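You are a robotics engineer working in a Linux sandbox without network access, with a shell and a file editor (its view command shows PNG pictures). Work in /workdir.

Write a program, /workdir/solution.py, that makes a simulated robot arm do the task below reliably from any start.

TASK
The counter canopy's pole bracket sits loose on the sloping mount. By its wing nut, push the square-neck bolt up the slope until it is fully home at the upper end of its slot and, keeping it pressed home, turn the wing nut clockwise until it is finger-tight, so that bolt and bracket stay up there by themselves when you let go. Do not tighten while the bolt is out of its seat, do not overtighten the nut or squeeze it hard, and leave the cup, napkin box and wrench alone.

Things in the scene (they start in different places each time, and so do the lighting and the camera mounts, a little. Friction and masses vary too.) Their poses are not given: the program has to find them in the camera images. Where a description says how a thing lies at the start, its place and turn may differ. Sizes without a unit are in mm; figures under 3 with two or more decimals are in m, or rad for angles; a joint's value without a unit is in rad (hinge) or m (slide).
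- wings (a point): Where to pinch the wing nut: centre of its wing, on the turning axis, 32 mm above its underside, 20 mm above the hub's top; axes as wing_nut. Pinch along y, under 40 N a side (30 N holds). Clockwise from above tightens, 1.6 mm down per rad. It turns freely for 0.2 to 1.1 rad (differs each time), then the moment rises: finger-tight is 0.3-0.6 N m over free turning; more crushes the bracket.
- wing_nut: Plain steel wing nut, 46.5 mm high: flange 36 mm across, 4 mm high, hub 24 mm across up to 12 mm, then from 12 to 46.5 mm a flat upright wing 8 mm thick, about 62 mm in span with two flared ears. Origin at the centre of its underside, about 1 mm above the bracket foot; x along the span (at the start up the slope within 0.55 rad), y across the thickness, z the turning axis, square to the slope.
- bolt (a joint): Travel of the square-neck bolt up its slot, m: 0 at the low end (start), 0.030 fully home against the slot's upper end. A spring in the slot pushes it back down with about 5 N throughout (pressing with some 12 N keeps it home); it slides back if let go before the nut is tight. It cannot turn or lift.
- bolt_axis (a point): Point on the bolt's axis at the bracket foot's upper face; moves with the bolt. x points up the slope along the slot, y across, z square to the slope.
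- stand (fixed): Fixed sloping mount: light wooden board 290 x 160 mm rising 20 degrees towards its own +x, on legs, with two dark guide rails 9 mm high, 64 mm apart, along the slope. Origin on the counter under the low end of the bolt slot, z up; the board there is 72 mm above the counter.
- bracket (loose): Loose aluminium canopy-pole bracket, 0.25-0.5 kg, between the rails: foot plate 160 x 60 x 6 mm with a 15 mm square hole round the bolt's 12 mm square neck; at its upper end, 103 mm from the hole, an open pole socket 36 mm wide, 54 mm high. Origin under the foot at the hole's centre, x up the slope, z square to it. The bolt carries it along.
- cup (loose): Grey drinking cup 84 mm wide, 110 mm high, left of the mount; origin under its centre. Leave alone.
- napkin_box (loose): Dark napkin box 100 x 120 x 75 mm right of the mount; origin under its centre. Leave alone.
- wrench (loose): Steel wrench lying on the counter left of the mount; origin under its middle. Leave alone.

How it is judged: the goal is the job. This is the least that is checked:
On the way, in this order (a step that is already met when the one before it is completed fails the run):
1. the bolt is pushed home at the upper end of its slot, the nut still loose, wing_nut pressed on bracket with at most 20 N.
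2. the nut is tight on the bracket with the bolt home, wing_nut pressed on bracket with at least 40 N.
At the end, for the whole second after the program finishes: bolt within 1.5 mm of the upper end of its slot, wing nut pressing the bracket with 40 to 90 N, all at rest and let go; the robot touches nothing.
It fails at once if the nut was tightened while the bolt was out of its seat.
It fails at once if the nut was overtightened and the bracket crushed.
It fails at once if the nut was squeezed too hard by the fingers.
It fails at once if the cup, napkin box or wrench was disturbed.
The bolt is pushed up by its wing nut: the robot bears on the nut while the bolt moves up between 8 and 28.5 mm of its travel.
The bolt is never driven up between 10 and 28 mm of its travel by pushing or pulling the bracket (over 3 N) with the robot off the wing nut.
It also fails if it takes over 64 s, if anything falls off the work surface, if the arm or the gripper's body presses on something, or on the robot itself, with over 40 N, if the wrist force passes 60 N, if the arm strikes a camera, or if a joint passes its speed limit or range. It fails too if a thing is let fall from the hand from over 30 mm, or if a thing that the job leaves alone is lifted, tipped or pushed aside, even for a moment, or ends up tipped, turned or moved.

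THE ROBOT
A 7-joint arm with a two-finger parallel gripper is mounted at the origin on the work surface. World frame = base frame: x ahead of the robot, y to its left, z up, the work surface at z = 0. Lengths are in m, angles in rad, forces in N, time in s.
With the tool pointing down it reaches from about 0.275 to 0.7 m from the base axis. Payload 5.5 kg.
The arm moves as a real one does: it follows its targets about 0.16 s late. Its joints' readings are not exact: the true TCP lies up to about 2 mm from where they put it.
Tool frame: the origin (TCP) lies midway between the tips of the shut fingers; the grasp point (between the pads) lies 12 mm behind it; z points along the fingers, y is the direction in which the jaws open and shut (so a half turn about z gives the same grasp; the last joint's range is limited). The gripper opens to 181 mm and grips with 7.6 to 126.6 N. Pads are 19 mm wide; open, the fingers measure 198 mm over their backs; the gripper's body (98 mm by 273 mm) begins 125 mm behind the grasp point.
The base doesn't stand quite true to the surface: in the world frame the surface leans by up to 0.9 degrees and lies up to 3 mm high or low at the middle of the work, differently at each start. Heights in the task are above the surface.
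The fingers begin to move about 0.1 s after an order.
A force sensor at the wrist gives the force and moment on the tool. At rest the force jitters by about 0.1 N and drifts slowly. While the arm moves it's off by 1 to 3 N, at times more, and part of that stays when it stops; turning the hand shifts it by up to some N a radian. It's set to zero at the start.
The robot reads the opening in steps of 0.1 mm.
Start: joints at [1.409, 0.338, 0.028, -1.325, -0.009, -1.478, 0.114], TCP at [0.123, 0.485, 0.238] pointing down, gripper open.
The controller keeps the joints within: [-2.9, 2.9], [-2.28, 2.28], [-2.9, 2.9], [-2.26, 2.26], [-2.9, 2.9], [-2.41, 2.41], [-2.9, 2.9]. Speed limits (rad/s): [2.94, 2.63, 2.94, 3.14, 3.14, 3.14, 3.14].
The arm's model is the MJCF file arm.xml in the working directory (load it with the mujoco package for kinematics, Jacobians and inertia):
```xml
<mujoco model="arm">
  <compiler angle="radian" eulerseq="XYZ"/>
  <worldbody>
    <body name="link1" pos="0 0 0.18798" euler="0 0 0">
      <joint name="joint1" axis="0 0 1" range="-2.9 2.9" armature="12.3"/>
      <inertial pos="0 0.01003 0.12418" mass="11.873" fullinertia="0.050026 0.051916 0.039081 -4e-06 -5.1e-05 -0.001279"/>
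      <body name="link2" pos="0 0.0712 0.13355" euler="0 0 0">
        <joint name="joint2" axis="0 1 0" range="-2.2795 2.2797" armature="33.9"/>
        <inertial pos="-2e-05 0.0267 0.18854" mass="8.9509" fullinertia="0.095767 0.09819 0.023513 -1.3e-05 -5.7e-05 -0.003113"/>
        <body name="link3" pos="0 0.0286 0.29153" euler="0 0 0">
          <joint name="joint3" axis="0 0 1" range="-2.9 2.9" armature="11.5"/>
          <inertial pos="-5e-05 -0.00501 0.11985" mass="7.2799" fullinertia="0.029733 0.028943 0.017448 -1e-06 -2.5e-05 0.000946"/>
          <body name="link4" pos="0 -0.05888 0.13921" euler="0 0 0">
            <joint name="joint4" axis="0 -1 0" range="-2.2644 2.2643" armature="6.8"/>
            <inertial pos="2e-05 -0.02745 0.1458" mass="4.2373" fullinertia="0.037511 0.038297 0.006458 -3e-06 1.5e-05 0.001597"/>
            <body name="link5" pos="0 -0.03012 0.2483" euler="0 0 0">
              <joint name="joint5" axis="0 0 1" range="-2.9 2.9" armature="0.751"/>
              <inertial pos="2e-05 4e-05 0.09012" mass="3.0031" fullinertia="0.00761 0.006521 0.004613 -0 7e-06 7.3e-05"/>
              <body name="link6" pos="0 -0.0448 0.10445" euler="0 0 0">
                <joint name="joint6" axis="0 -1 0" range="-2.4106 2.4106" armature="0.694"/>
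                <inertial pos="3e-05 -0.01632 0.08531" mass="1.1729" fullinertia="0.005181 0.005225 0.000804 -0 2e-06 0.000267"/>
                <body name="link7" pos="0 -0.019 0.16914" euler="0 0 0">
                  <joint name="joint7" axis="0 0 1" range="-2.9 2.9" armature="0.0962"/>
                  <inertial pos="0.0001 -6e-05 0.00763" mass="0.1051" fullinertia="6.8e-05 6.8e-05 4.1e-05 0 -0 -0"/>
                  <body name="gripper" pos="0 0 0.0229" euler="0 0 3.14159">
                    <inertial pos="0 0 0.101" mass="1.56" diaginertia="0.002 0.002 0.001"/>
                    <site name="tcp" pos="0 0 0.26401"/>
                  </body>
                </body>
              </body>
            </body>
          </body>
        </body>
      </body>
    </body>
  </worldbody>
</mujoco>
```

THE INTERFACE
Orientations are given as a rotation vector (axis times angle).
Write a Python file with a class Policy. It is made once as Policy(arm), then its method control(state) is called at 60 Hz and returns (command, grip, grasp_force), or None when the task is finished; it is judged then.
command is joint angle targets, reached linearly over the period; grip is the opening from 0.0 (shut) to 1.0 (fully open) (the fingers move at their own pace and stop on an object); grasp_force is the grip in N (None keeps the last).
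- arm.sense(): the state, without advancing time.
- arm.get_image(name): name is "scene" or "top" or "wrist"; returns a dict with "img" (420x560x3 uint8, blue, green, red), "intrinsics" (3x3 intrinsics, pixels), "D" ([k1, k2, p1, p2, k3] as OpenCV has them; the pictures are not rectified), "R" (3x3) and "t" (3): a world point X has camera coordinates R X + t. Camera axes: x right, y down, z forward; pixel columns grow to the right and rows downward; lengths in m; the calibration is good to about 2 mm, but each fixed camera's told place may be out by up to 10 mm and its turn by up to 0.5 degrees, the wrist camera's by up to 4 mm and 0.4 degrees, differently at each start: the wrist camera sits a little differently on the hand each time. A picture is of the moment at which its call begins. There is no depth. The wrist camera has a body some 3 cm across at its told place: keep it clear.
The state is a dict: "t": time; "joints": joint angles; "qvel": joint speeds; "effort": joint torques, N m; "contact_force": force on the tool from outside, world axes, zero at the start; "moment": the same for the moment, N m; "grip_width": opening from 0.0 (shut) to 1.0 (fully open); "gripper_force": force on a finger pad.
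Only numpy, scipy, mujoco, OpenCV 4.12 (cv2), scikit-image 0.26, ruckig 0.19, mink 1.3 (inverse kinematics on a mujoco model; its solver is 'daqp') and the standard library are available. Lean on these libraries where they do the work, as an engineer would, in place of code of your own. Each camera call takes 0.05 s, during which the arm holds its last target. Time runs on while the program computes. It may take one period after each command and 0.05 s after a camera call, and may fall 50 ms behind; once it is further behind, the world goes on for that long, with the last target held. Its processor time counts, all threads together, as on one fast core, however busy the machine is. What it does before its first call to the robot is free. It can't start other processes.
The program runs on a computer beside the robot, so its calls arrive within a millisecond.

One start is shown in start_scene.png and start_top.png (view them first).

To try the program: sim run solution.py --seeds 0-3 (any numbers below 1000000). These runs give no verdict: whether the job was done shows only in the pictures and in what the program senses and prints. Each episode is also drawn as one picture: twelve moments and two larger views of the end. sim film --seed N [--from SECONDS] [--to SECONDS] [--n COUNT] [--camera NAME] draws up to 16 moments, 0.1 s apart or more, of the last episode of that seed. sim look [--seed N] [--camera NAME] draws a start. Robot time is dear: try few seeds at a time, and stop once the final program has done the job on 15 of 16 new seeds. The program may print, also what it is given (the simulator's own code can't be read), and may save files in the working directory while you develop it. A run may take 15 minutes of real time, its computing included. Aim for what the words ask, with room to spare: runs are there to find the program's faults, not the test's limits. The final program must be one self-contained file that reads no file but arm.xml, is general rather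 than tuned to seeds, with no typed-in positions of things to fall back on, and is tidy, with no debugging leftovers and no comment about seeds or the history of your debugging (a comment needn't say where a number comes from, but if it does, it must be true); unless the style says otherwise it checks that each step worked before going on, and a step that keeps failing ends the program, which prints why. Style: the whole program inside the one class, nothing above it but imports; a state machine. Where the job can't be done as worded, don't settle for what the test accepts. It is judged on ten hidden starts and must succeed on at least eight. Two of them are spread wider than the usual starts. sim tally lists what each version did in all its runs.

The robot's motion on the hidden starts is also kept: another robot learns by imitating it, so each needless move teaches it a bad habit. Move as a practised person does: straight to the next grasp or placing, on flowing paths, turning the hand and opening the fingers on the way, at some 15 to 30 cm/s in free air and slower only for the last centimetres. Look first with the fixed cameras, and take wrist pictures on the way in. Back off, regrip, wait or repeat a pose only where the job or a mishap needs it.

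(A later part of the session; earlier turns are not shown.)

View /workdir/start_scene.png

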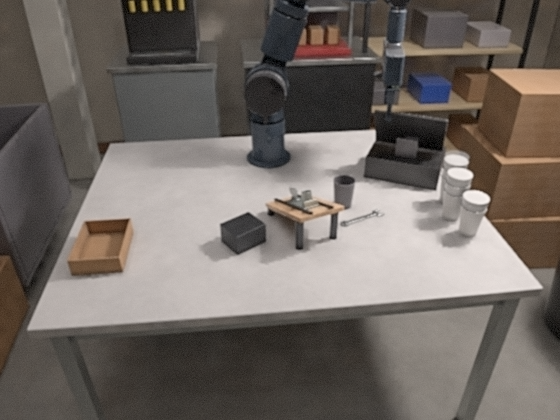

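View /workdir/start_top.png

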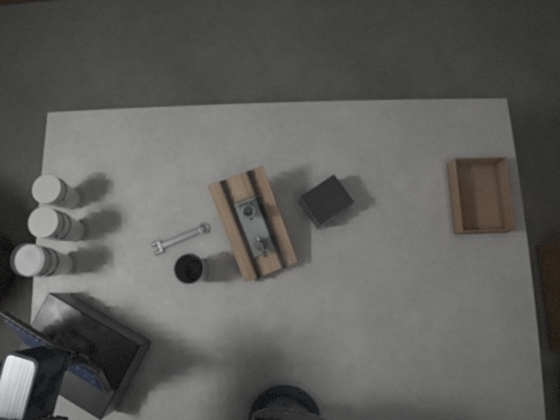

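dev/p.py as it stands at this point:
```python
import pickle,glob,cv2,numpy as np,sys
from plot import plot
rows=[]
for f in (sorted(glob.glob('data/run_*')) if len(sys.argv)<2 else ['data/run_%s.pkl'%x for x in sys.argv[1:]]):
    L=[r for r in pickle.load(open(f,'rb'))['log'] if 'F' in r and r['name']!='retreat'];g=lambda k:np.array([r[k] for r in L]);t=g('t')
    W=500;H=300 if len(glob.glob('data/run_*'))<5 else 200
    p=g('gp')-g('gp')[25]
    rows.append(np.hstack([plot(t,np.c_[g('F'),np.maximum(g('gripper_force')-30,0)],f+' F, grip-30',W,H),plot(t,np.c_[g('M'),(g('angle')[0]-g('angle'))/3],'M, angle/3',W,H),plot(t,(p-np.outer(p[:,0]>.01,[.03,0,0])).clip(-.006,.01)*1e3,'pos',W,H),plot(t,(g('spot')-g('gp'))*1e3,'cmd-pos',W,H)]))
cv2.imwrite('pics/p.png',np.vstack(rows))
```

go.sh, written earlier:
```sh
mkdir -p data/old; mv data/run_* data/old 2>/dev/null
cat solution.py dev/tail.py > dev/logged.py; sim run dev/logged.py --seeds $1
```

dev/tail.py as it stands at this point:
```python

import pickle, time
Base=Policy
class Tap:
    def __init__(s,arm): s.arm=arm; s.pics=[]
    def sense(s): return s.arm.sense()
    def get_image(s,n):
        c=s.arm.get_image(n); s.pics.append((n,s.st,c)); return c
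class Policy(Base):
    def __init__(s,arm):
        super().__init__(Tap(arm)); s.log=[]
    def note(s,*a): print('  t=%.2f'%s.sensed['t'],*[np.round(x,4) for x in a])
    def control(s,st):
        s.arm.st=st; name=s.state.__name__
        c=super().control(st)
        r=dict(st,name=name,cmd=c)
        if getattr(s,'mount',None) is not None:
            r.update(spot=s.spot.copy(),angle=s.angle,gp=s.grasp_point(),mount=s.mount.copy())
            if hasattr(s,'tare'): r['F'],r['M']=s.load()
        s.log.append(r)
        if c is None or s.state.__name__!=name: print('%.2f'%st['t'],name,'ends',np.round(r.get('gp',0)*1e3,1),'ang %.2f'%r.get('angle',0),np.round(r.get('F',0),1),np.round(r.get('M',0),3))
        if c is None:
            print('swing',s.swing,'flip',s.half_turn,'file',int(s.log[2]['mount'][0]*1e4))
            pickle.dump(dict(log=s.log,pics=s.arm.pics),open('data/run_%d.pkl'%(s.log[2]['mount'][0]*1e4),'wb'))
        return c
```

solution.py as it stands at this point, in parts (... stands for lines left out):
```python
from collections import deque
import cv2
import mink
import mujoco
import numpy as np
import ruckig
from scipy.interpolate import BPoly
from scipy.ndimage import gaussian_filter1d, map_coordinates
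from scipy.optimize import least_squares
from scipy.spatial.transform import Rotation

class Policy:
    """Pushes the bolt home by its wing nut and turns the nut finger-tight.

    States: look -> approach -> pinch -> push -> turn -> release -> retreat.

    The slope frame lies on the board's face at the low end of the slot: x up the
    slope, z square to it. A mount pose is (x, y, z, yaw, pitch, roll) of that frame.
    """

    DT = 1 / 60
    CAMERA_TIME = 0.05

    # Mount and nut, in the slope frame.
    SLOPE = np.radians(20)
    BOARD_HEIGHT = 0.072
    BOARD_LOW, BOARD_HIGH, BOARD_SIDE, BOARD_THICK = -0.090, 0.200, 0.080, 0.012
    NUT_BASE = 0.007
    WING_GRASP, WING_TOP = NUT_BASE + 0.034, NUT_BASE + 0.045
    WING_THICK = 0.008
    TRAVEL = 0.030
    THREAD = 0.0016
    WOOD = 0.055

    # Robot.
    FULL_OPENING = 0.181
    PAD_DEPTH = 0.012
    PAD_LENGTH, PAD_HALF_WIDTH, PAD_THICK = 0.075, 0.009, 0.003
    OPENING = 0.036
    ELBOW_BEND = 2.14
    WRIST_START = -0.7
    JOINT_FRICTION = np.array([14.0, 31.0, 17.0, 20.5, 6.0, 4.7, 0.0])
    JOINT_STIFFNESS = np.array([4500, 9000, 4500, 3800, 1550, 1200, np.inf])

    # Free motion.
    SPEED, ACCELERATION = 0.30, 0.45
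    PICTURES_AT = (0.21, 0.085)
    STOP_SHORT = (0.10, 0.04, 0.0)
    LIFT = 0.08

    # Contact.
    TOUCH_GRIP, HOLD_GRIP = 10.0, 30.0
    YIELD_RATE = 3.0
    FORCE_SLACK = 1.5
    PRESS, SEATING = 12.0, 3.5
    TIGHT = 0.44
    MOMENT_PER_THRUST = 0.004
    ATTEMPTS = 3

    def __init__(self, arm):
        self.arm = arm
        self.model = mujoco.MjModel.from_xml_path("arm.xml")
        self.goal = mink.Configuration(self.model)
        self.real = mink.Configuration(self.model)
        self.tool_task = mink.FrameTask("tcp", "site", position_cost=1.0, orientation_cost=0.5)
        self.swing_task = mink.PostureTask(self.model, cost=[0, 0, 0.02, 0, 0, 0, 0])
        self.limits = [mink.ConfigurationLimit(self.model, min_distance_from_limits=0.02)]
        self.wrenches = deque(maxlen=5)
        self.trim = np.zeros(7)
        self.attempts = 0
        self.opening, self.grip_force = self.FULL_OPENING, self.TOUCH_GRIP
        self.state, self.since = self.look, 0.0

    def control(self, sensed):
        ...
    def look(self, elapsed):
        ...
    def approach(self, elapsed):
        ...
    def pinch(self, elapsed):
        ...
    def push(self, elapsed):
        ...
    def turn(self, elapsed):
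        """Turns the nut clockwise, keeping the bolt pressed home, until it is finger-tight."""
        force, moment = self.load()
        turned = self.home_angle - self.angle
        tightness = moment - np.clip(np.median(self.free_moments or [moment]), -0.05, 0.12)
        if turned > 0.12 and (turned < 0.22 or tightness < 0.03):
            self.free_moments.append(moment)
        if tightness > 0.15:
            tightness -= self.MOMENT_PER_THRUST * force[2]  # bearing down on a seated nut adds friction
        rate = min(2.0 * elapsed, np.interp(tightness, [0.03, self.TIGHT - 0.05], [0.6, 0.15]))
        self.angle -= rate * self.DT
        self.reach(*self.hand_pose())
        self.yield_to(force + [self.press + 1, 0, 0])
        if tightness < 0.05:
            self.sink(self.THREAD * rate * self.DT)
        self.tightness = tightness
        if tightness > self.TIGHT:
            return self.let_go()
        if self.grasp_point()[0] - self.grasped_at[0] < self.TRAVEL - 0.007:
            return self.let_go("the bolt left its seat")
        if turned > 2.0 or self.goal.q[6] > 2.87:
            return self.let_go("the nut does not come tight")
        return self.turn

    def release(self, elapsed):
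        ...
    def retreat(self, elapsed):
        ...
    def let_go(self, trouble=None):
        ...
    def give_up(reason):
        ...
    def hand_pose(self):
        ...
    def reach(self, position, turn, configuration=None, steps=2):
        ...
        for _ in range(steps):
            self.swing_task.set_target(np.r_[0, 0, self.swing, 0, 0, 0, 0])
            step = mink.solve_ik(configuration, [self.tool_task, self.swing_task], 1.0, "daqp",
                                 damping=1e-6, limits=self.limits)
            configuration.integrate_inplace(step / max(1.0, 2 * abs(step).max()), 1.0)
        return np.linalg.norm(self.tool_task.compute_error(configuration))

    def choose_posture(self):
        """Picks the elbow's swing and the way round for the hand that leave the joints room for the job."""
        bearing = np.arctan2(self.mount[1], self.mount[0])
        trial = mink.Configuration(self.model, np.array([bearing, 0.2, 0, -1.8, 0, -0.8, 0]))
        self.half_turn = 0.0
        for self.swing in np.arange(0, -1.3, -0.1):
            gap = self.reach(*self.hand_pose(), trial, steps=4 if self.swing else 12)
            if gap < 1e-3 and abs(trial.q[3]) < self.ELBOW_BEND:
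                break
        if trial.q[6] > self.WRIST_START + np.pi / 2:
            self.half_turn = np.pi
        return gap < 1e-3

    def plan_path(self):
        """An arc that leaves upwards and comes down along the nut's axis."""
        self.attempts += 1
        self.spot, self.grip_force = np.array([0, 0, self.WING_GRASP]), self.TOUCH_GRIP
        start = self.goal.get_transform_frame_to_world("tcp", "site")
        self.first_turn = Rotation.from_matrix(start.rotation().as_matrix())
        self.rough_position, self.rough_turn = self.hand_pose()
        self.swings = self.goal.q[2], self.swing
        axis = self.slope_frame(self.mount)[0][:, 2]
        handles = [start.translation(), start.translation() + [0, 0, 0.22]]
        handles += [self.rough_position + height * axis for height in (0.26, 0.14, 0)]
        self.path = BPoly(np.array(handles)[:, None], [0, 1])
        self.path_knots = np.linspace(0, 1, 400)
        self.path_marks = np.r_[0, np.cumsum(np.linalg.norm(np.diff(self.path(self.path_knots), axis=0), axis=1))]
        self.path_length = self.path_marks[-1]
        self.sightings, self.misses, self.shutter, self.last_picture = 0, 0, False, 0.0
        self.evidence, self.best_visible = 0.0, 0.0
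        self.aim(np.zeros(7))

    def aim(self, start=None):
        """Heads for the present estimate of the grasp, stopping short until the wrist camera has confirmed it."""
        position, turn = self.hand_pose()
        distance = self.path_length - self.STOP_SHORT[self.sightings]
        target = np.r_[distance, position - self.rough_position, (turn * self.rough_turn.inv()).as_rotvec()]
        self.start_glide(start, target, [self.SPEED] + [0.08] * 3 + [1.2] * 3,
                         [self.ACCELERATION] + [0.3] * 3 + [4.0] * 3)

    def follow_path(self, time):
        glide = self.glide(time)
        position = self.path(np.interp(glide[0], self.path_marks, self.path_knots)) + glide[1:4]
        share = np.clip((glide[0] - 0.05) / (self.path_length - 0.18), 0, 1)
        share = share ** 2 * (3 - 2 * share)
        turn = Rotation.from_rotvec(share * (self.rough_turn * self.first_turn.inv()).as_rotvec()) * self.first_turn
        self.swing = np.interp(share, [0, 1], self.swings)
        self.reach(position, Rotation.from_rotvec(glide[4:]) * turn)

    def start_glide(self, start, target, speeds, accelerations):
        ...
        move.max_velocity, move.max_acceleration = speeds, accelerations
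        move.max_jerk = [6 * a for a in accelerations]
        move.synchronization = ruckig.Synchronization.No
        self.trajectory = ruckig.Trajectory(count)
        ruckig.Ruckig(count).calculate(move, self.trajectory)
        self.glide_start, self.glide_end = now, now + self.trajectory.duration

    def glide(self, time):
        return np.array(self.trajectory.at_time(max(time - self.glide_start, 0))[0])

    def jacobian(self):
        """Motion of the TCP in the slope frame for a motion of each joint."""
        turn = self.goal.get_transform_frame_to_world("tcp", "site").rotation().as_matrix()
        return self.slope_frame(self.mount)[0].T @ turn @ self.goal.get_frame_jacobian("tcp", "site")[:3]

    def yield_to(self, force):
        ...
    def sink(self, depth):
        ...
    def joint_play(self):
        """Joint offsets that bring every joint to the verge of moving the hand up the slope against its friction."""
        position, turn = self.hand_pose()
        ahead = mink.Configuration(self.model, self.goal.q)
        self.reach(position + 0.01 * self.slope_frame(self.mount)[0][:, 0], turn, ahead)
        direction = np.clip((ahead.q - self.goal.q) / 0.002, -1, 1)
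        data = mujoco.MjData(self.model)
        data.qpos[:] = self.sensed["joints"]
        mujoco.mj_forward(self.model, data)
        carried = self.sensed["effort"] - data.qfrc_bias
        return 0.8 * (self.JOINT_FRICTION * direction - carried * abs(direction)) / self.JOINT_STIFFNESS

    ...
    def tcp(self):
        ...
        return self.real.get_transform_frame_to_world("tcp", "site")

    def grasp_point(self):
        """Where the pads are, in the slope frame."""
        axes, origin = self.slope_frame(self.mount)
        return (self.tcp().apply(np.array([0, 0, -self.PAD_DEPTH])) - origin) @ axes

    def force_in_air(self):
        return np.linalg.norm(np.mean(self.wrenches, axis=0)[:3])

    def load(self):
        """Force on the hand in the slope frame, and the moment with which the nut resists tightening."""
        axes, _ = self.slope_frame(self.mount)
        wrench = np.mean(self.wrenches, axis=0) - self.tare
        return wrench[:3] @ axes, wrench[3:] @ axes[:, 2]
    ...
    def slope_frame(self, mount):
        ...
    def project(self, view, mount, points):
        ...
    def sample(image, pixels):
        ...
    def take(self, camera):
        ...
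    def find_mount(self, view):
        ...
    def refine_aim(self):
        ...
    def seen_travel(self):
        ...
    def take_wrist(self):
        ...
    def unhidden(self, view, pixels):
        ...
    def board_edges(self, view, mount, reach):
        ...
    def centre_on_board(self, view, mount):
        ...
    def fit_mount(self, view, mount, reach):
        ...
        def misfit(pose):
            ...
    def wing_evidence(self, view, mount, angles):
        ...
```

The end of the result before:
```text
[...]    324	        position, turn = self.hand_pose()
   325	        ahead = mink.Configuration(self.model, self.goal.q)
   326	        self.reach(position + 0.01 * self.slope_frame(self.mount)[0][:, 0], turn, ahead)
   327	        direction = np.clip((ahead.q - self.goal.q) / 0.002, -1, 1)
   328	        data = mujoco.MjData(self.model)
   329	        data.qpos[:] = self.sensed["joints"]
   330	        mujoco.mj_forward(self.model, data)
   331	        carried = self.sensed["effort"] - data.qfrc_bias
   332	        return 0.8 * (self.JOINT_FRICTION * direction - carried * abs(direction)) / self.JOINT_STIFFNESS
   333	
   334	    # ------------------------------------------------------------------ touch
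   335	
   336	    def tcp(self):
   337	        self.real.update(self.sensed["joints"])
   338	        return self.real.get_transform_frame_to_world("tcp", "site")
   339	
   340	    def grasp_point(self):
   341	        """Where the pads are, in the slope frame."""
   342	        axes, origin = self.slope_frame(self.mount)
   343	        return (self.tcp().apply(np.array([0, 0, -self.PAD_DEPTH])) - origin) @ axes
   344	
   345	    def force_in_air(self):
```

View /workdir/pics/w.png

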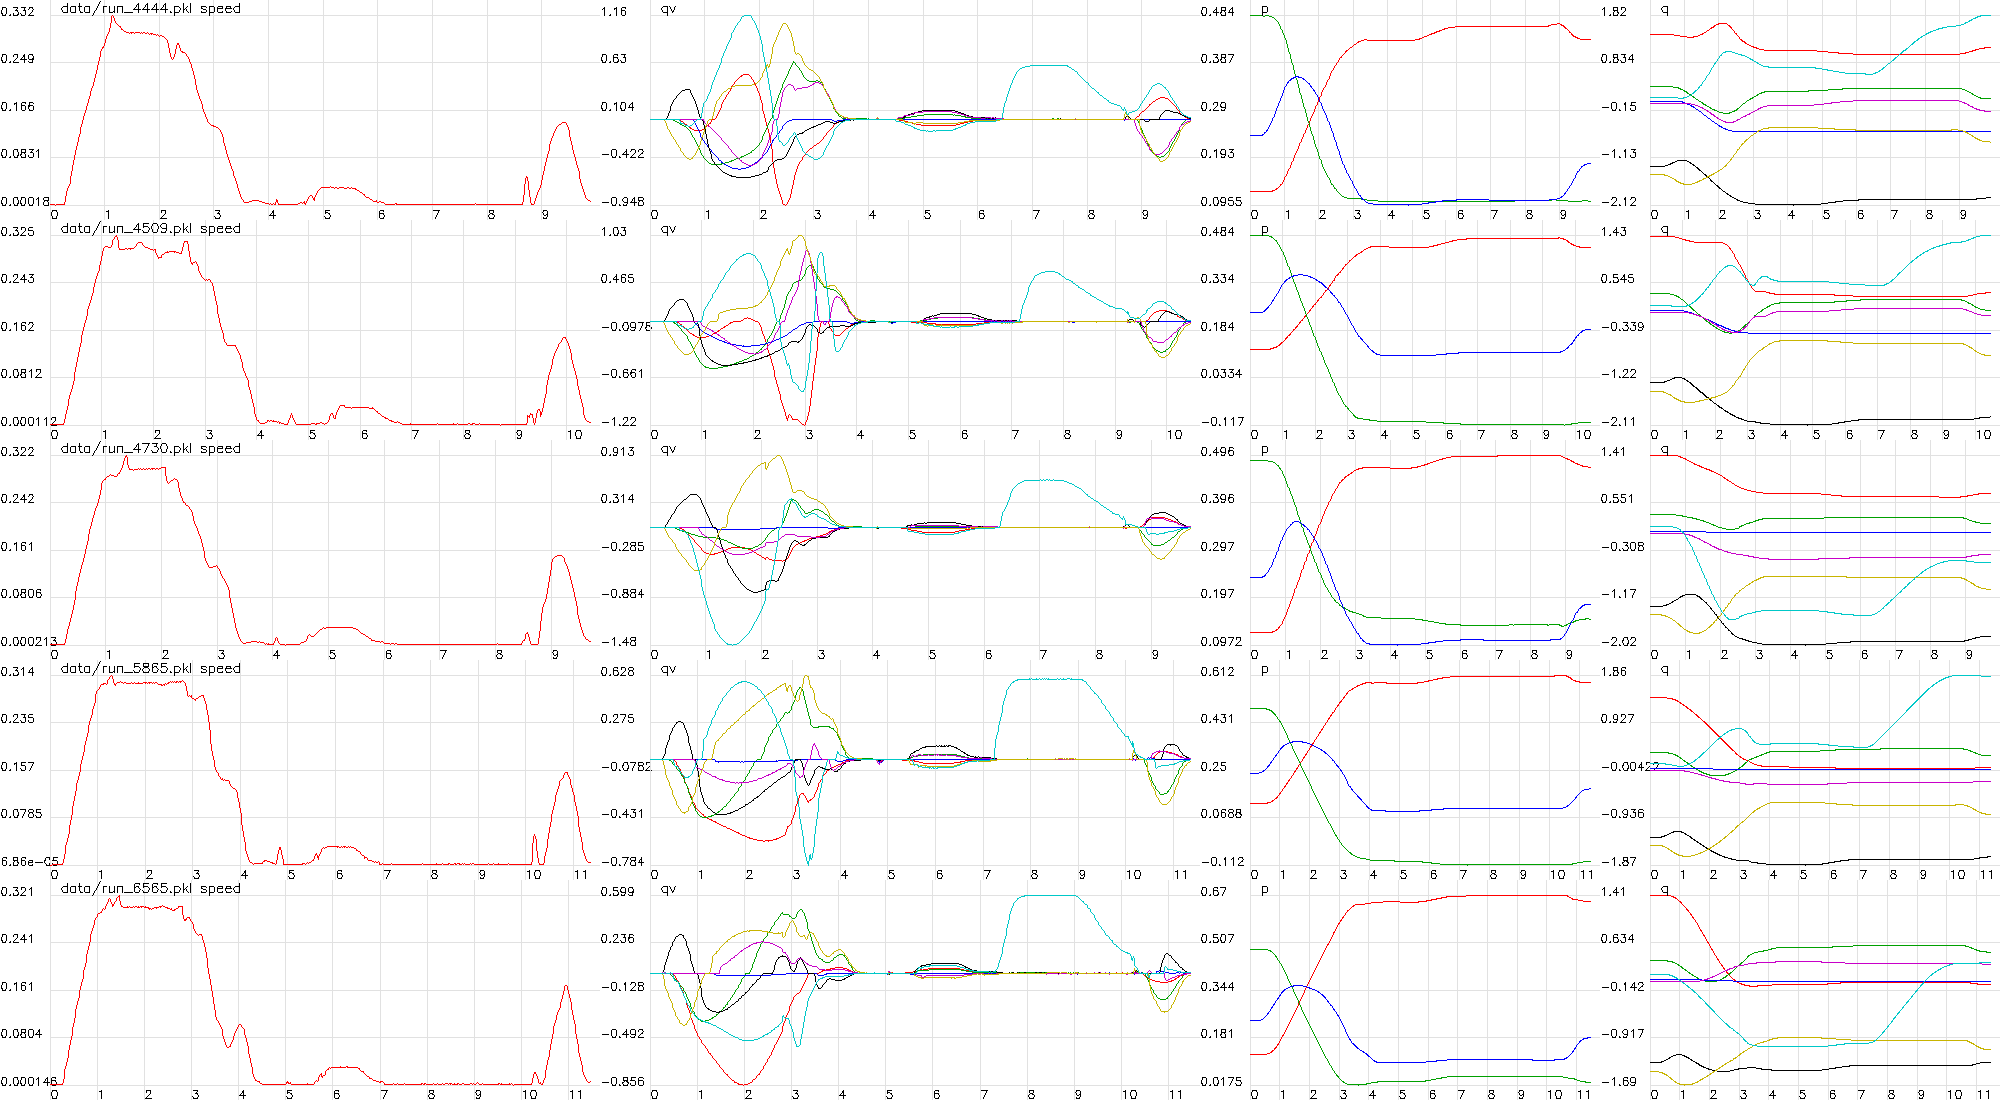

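```bash
cd /workdir; cat > dev/sweep.py <<'E'
import sys;sys.path.insert(0,'.')
import numpy as np,itertools,time
from solution import Policy
from multiprocessing import Pool
np.set_printoptions(precision=2,suppress=True,linewidth=170)
q0=np.array([1.409,0.338,0.028,-1.325,-0.009,-1.478,0.114])
class A:
    t=0
    def sense(s):return {'t':s.t}
def one(c):
    x,y,yaw,ang=c;a=A();P=Policy(a);P.goal.update(q0);P.mount=np.array([x,y,.072,yaw,-P.SLOPE,0]);P.spot=np.array([0,0,P.WING_GRASP]);P.angle=0.
    t=time.process_time()
    if not P.choose_posture():return c,'unreachable'
    t=time.process_time()-t
    P.plan_path();Q=[q0];errs=[];r0=P.reach
    def reach(*k,**w):errs.append(r0(*k,**w))
    P.reach=reach
    while P.sightings<2 or a.t<P.glide_end:
        a.t+=P.DT;left=P.path_length-P.glide(a.t)[0]
        if P.sightings<2 and left<P.PICTURES_AT[P.sightings]:
            if P.sightings==0:P.mount[0]-=.012
            P.sightings+=1;P.angle=ang;P.aim()
        P.follow_path(a.t);Q.append(P.goal.q.copy())
    for i in range(60):P.spot[0]+=.0005;P.reach(*P.hand_pose());Q.append(P.goal.q.copy())
    for i in range(155):P.angle-=.01;P.reach(*P.hand_pose());Q.append(P.goal.q.copy())
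    for i in range(40):P.spot[2]+=.002;P.reach(*P.hand_pose());Q.append(P.goal.q.copy())
    Q=np.array(Q);v=abs(np.diff(Q,axis=0)).max(0)*60/[2.94,2.63,2.94,3.14,3.14,3.14,3.14];mg=np.array([2.9,2.28,2.9,2.26,2.9,2.41,2.9])-abs(Q).max(0)
    bad=v.max()>.75 or mg.min()<.04 or max(errs)>.002
    return c,('BAD' if bad else 'ok'),round(P.swing,1),P.half_turn>0,'v',round(v.max(),2),v.argmax()+1,'margin',round(mg.min(),2),mg.argmin()+1,'err',round(max(errs),4),'t',round(t,3)
cs=[c for c in itertools.product((.40,.43,.47,.55,.70),(-.22,0,.22),(-.9,-.45,0,.45,.9),(-.55,.55))]
R=Pool(4).map(one,cs)
for r in R:
    if r[1]!='ok':print(*r)
print(sum(r[1]=='ok' for r in R),len(R))
E
OMP_NUM_THREADS=1 python dev/sweep.py
```

```text
(0.4, -0.22, -0.9, 0.55) BAD -0.5 True v 0.53 7 margin 0.03 7 err 0.0 t 0.019
(0.4, -0.22, -0.45, 0.55) BAD -0.4 False v 0.78 7 margin 0.09 4 err 0.0 t 0.019
(0.4, 0, -0.45, -0.55) BAD -1.0 False v 17.03 7 margin 0.02 4 err 0.23 t 0.037
(0.4, 0, -0.45, 0.55) BAD -1.0 False v 18.29 2 margin 0.02 4 err 0.2669 t 0.039
(0.4, 0, 0, -0.55) BAD -1.1 False v 19.58 1 margin 0.02 4 err 0.4094 t 0.044
(0.4, 0, 0, 0.55) BAD -1.1 False v 16.25 7 margin 0.02 4 err 0.197 t 0.039
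(0.4, 0, 0.45, -0.55) BAD -0.5 False v 1.68 1 margin 0.02 4 err 0.0089 t 0.022
(0.4, 0, 0.45, 0.55) BAD -0.5 False v 1.86 6 margin 0.02 4 err 0.0089 t 0.023
(0.43, 0, 0, -0.55) BAD -0.8 False v 18.41 5 margin 0.02 4 err 0.3039 t 0.031
(0.43, 0, 0, 0.55) BAD -0.8 False v 15.9 1 margin 0.02 4 err 0.1181 t 0.027
(0.55, 0.22, 0, 0.55) BAD 0.0 True v 0.61 7 margin 0.03 7 err 0.0 t 0.007
(0.7, 0, -0.45, -0.55) BAD 0.0 False v 0.41 7 margin 0.02 7 err 0.0002 t 0.009
138 150
```

```bash
cd /workdir; python - <<'E'
s=open('solution.py').read()
def rep(a,b):
    global s
    assert a in s,a
    s=s.replace(a,b)
rep("ELBOW_BEND = 2.14","ELBOW_BEND = 2.18")
rep("LIFT = 0.08","LIFT = 0.07")
rep('''        handles = [start.translation(), start.translation() + [0, 0, 0.22]]
        handles += [self.rough_position + height * axis for height in (0.26, 0.14, 0)]
''','''        outward = np.r_[self.rough_position[:2], 0] / np.linalg.norm(self.rough_position[:2])
        wide = -self.swing * outward  # close to the base, the arc swings wide to keep the wrist off joint 1's axis
        handles = [start.translation(), start.translation() + [0, 0, 0.22],
                   self.rough_position + 0.26 * axis + KA * wide,
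                   self.rough_position + 0.14 * axis + KB * wide, self.rough_position]
''')
rep("np.interp(share, [0, 1], self.swings)","np.interp(np.clip(glide[0]/self.path_length,0,1) ** KC, [0, 1], self.swings)")
rep("\n\nclass Policy","import os\nKA,KB,KC=eval(os.environ['K'])\nclass Policy")
open('dev/sol_k.py','w').write(s)
E
sed -i 's/^from solution/import os\nif "K" in os.environ:from sol_k import Policy\nelse:from solution/; s/range(40):P.spot\[2\]+=.002/range(35):P.spot[2]+=.002/; s/(.40,.43,.47,.55,.70)/eval(sys.argv[1])/; s/(-.55,.55))/(-.55,.33))/' dev/sweep.py
for K in .15,.04,1.5 .15,.04,2.5 .25,.05,2 ; do echo K $K; K=$K OMP_NUM_THREADS=1 python dev/sweep.py .39,.42,.45; done
```

```text
K .15,.04,1.5
(0.39, 0, -0.45, -0.55) BAD -1.0 True v 12.37 7 margin 0.02 4 err 0.2063 t 0.045
(0.39, 0, -0.45, 0.33) BAD -1.0 True v 1.75 2 margin 0.04 4 err 0.011 t 0.033
(0.39, 0, 0, -0.55) BAD -1.1 False v 17.47 1 margin 0.02 4 err 0.1983 t 0.038
(0.39, 0, 0, 0.33) BAD -1.1 False v 19.11 6 margin 0.02 4 err 0.2265 t 0.036
86 90
K .15,.04,2.5
(0.39, 0, -0.45, -0.55) BAD -1.0 True v 1.75 2 margin 0.04 4 err 0.011 t 0.043
(0.39, 0, -0.45, 0.33) BAD -1.0 True v 1.75 2 margin 0.04 4 err 0.011 t 0.037
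(0.39, 0, 0, -0.55) BAD -1.1 False v 9.93 7 margin 0.02 4 err 0.0869 t 0.039
(0.39, 0, 0, 0.33) BAD -1.1 False v 19.11 6 margin 0.02 4 err 0.2264 t 0.039
86 90
K .25,.05,2
(0.39, 0, -0.45, -0.55) BAD -1.0 True v 1.75 2 margin 0.04 4 err 0.011 t 0.039
(0.39, 0, -0.45, 0.33) BAD -1.0 True v 1.75 2 margin 0.04 4 err 0.011 t 0.048
(0.39, 0, 0, -0.55) BAD -1.1 False v 10.79 2 margin 0.02 4 err 0.0897 t 0.051
(0.39, 0, 0, 0.33) BAD -1.1 False v 19.11 6 margin 0.02 4 err 0.2265 t 0.034
86 90
```

```bash
cd /workdir; python - <<'E'
s=open('dev/sol_k.py').read()
def rep(a,b):
    global s
    assert a in s,a
    s=s.replace(a,b)
rep('''        self.limits = [mink.ConfigurationLimit(self.model, min_distance_from_limits=0.02)]
''','''        self.range_limit = mink.ConfigurationLimit(self.model, min_distance_from_limits=0.02)
        self.speed_limit = mink.VelocityLimit(self.model, {f"joint{i}": self.JOINT_SPEED for i in range(1, 8)})
''')
rep("    WRIST_START","    JOINT_SPEED = 2.1\n    WRIST_START")
a=s.index("    def reach(");b=s.index("    def choose_posture")
s=s[:a]+'''    def reach(self, position, turn, configuration=None, duration=None, steps=2):
        """Moves a configuration (the commanded one by default) towards a TCP pose; returns the gap that is left."""
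        configuration = configuration or self.goal
        step_time = (duration or self.period) / steps
        self.tool_task.set_target(mink.SE3(np.r_[turn.as_quat(scalar_first=True), position]))
        self.swing_task.set_target(np.r_[0, 0, self.swing, 0, 0, 0, 0])
        for _ in range(steps):
            speeds = mink.solve_ik(configuration, [self.tool_task, self.swing_task], step_time, "daqp",
                                   damping=1e-5, limits=[self.range_limit, self.speed_limit])
            configuration.integrate_inplace(speeds, step_time)
        return np.linalg.norm(self.tool_task.compute_error(configuration))

'''+s[b:]
rep("self.period","self.DT")
rep("trial, steps=4 if self.swing else 12)","trial, *((0.5, 4) if self.swing else (2.0, 12)))")
rep("turn, ahead)","turn, ahead, 0.1)")
open('dev/sol_k.py','w').write(s)
E
sed -i "s/'err',round(max(errs),4)/'err',round(max(errs),4),'at',np.argmax(np.array(errs)>.002)-(len(errs)-250)/" dev/sweep.py
for K in .15,.04,2 .25,.08,2 ; do echo K $K; K=$K OMP_NUM_THREADS=1 python dev/sweep.py .39,.405,.42; done
```

```text
K .15,.04,2
(0.39, 0, 0, -0.55) BAD -1.1 False v 0.75 2 margin 0.02 4 err 0.0141 at -39 t 0.033
(0.39, 0, 0, 0.33) BAD -1.1 False v 0.71 3 margin 0.02 4 err 0.0141 at -37 t 0.033
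(0.405, 0, 0, -0.55) BAD -1.0 False v 0.67 7 margin 0.02 7 err 0.0015 at -210 t 0.025
(0.405, 0, 0, 0.33) BAD -1.0 False v 0.67 7 margin 0.03 4 err 0.0015 at -210 t 0.025
86 90
K .25,.08,2
(0.39, 0, 0, -0.55) BAD -1.1 False v 0.71 3 margin 0.02 4 err 0.0062 at -29 t 0.025
(0.39, 0, 0, 0.33) BAD -1.1 False v 0.73 2 margin 0.02 4 err 0.0072 at -31 t 0.031
(0.405, 0, 0, -0.55) BAD -1.0 False v 0.67 7 margin 0.02 7 err 0.0015 at -215 t 0.028
87 90
```

View /workdir/pics/w.png

View /workdir/pics/p.png

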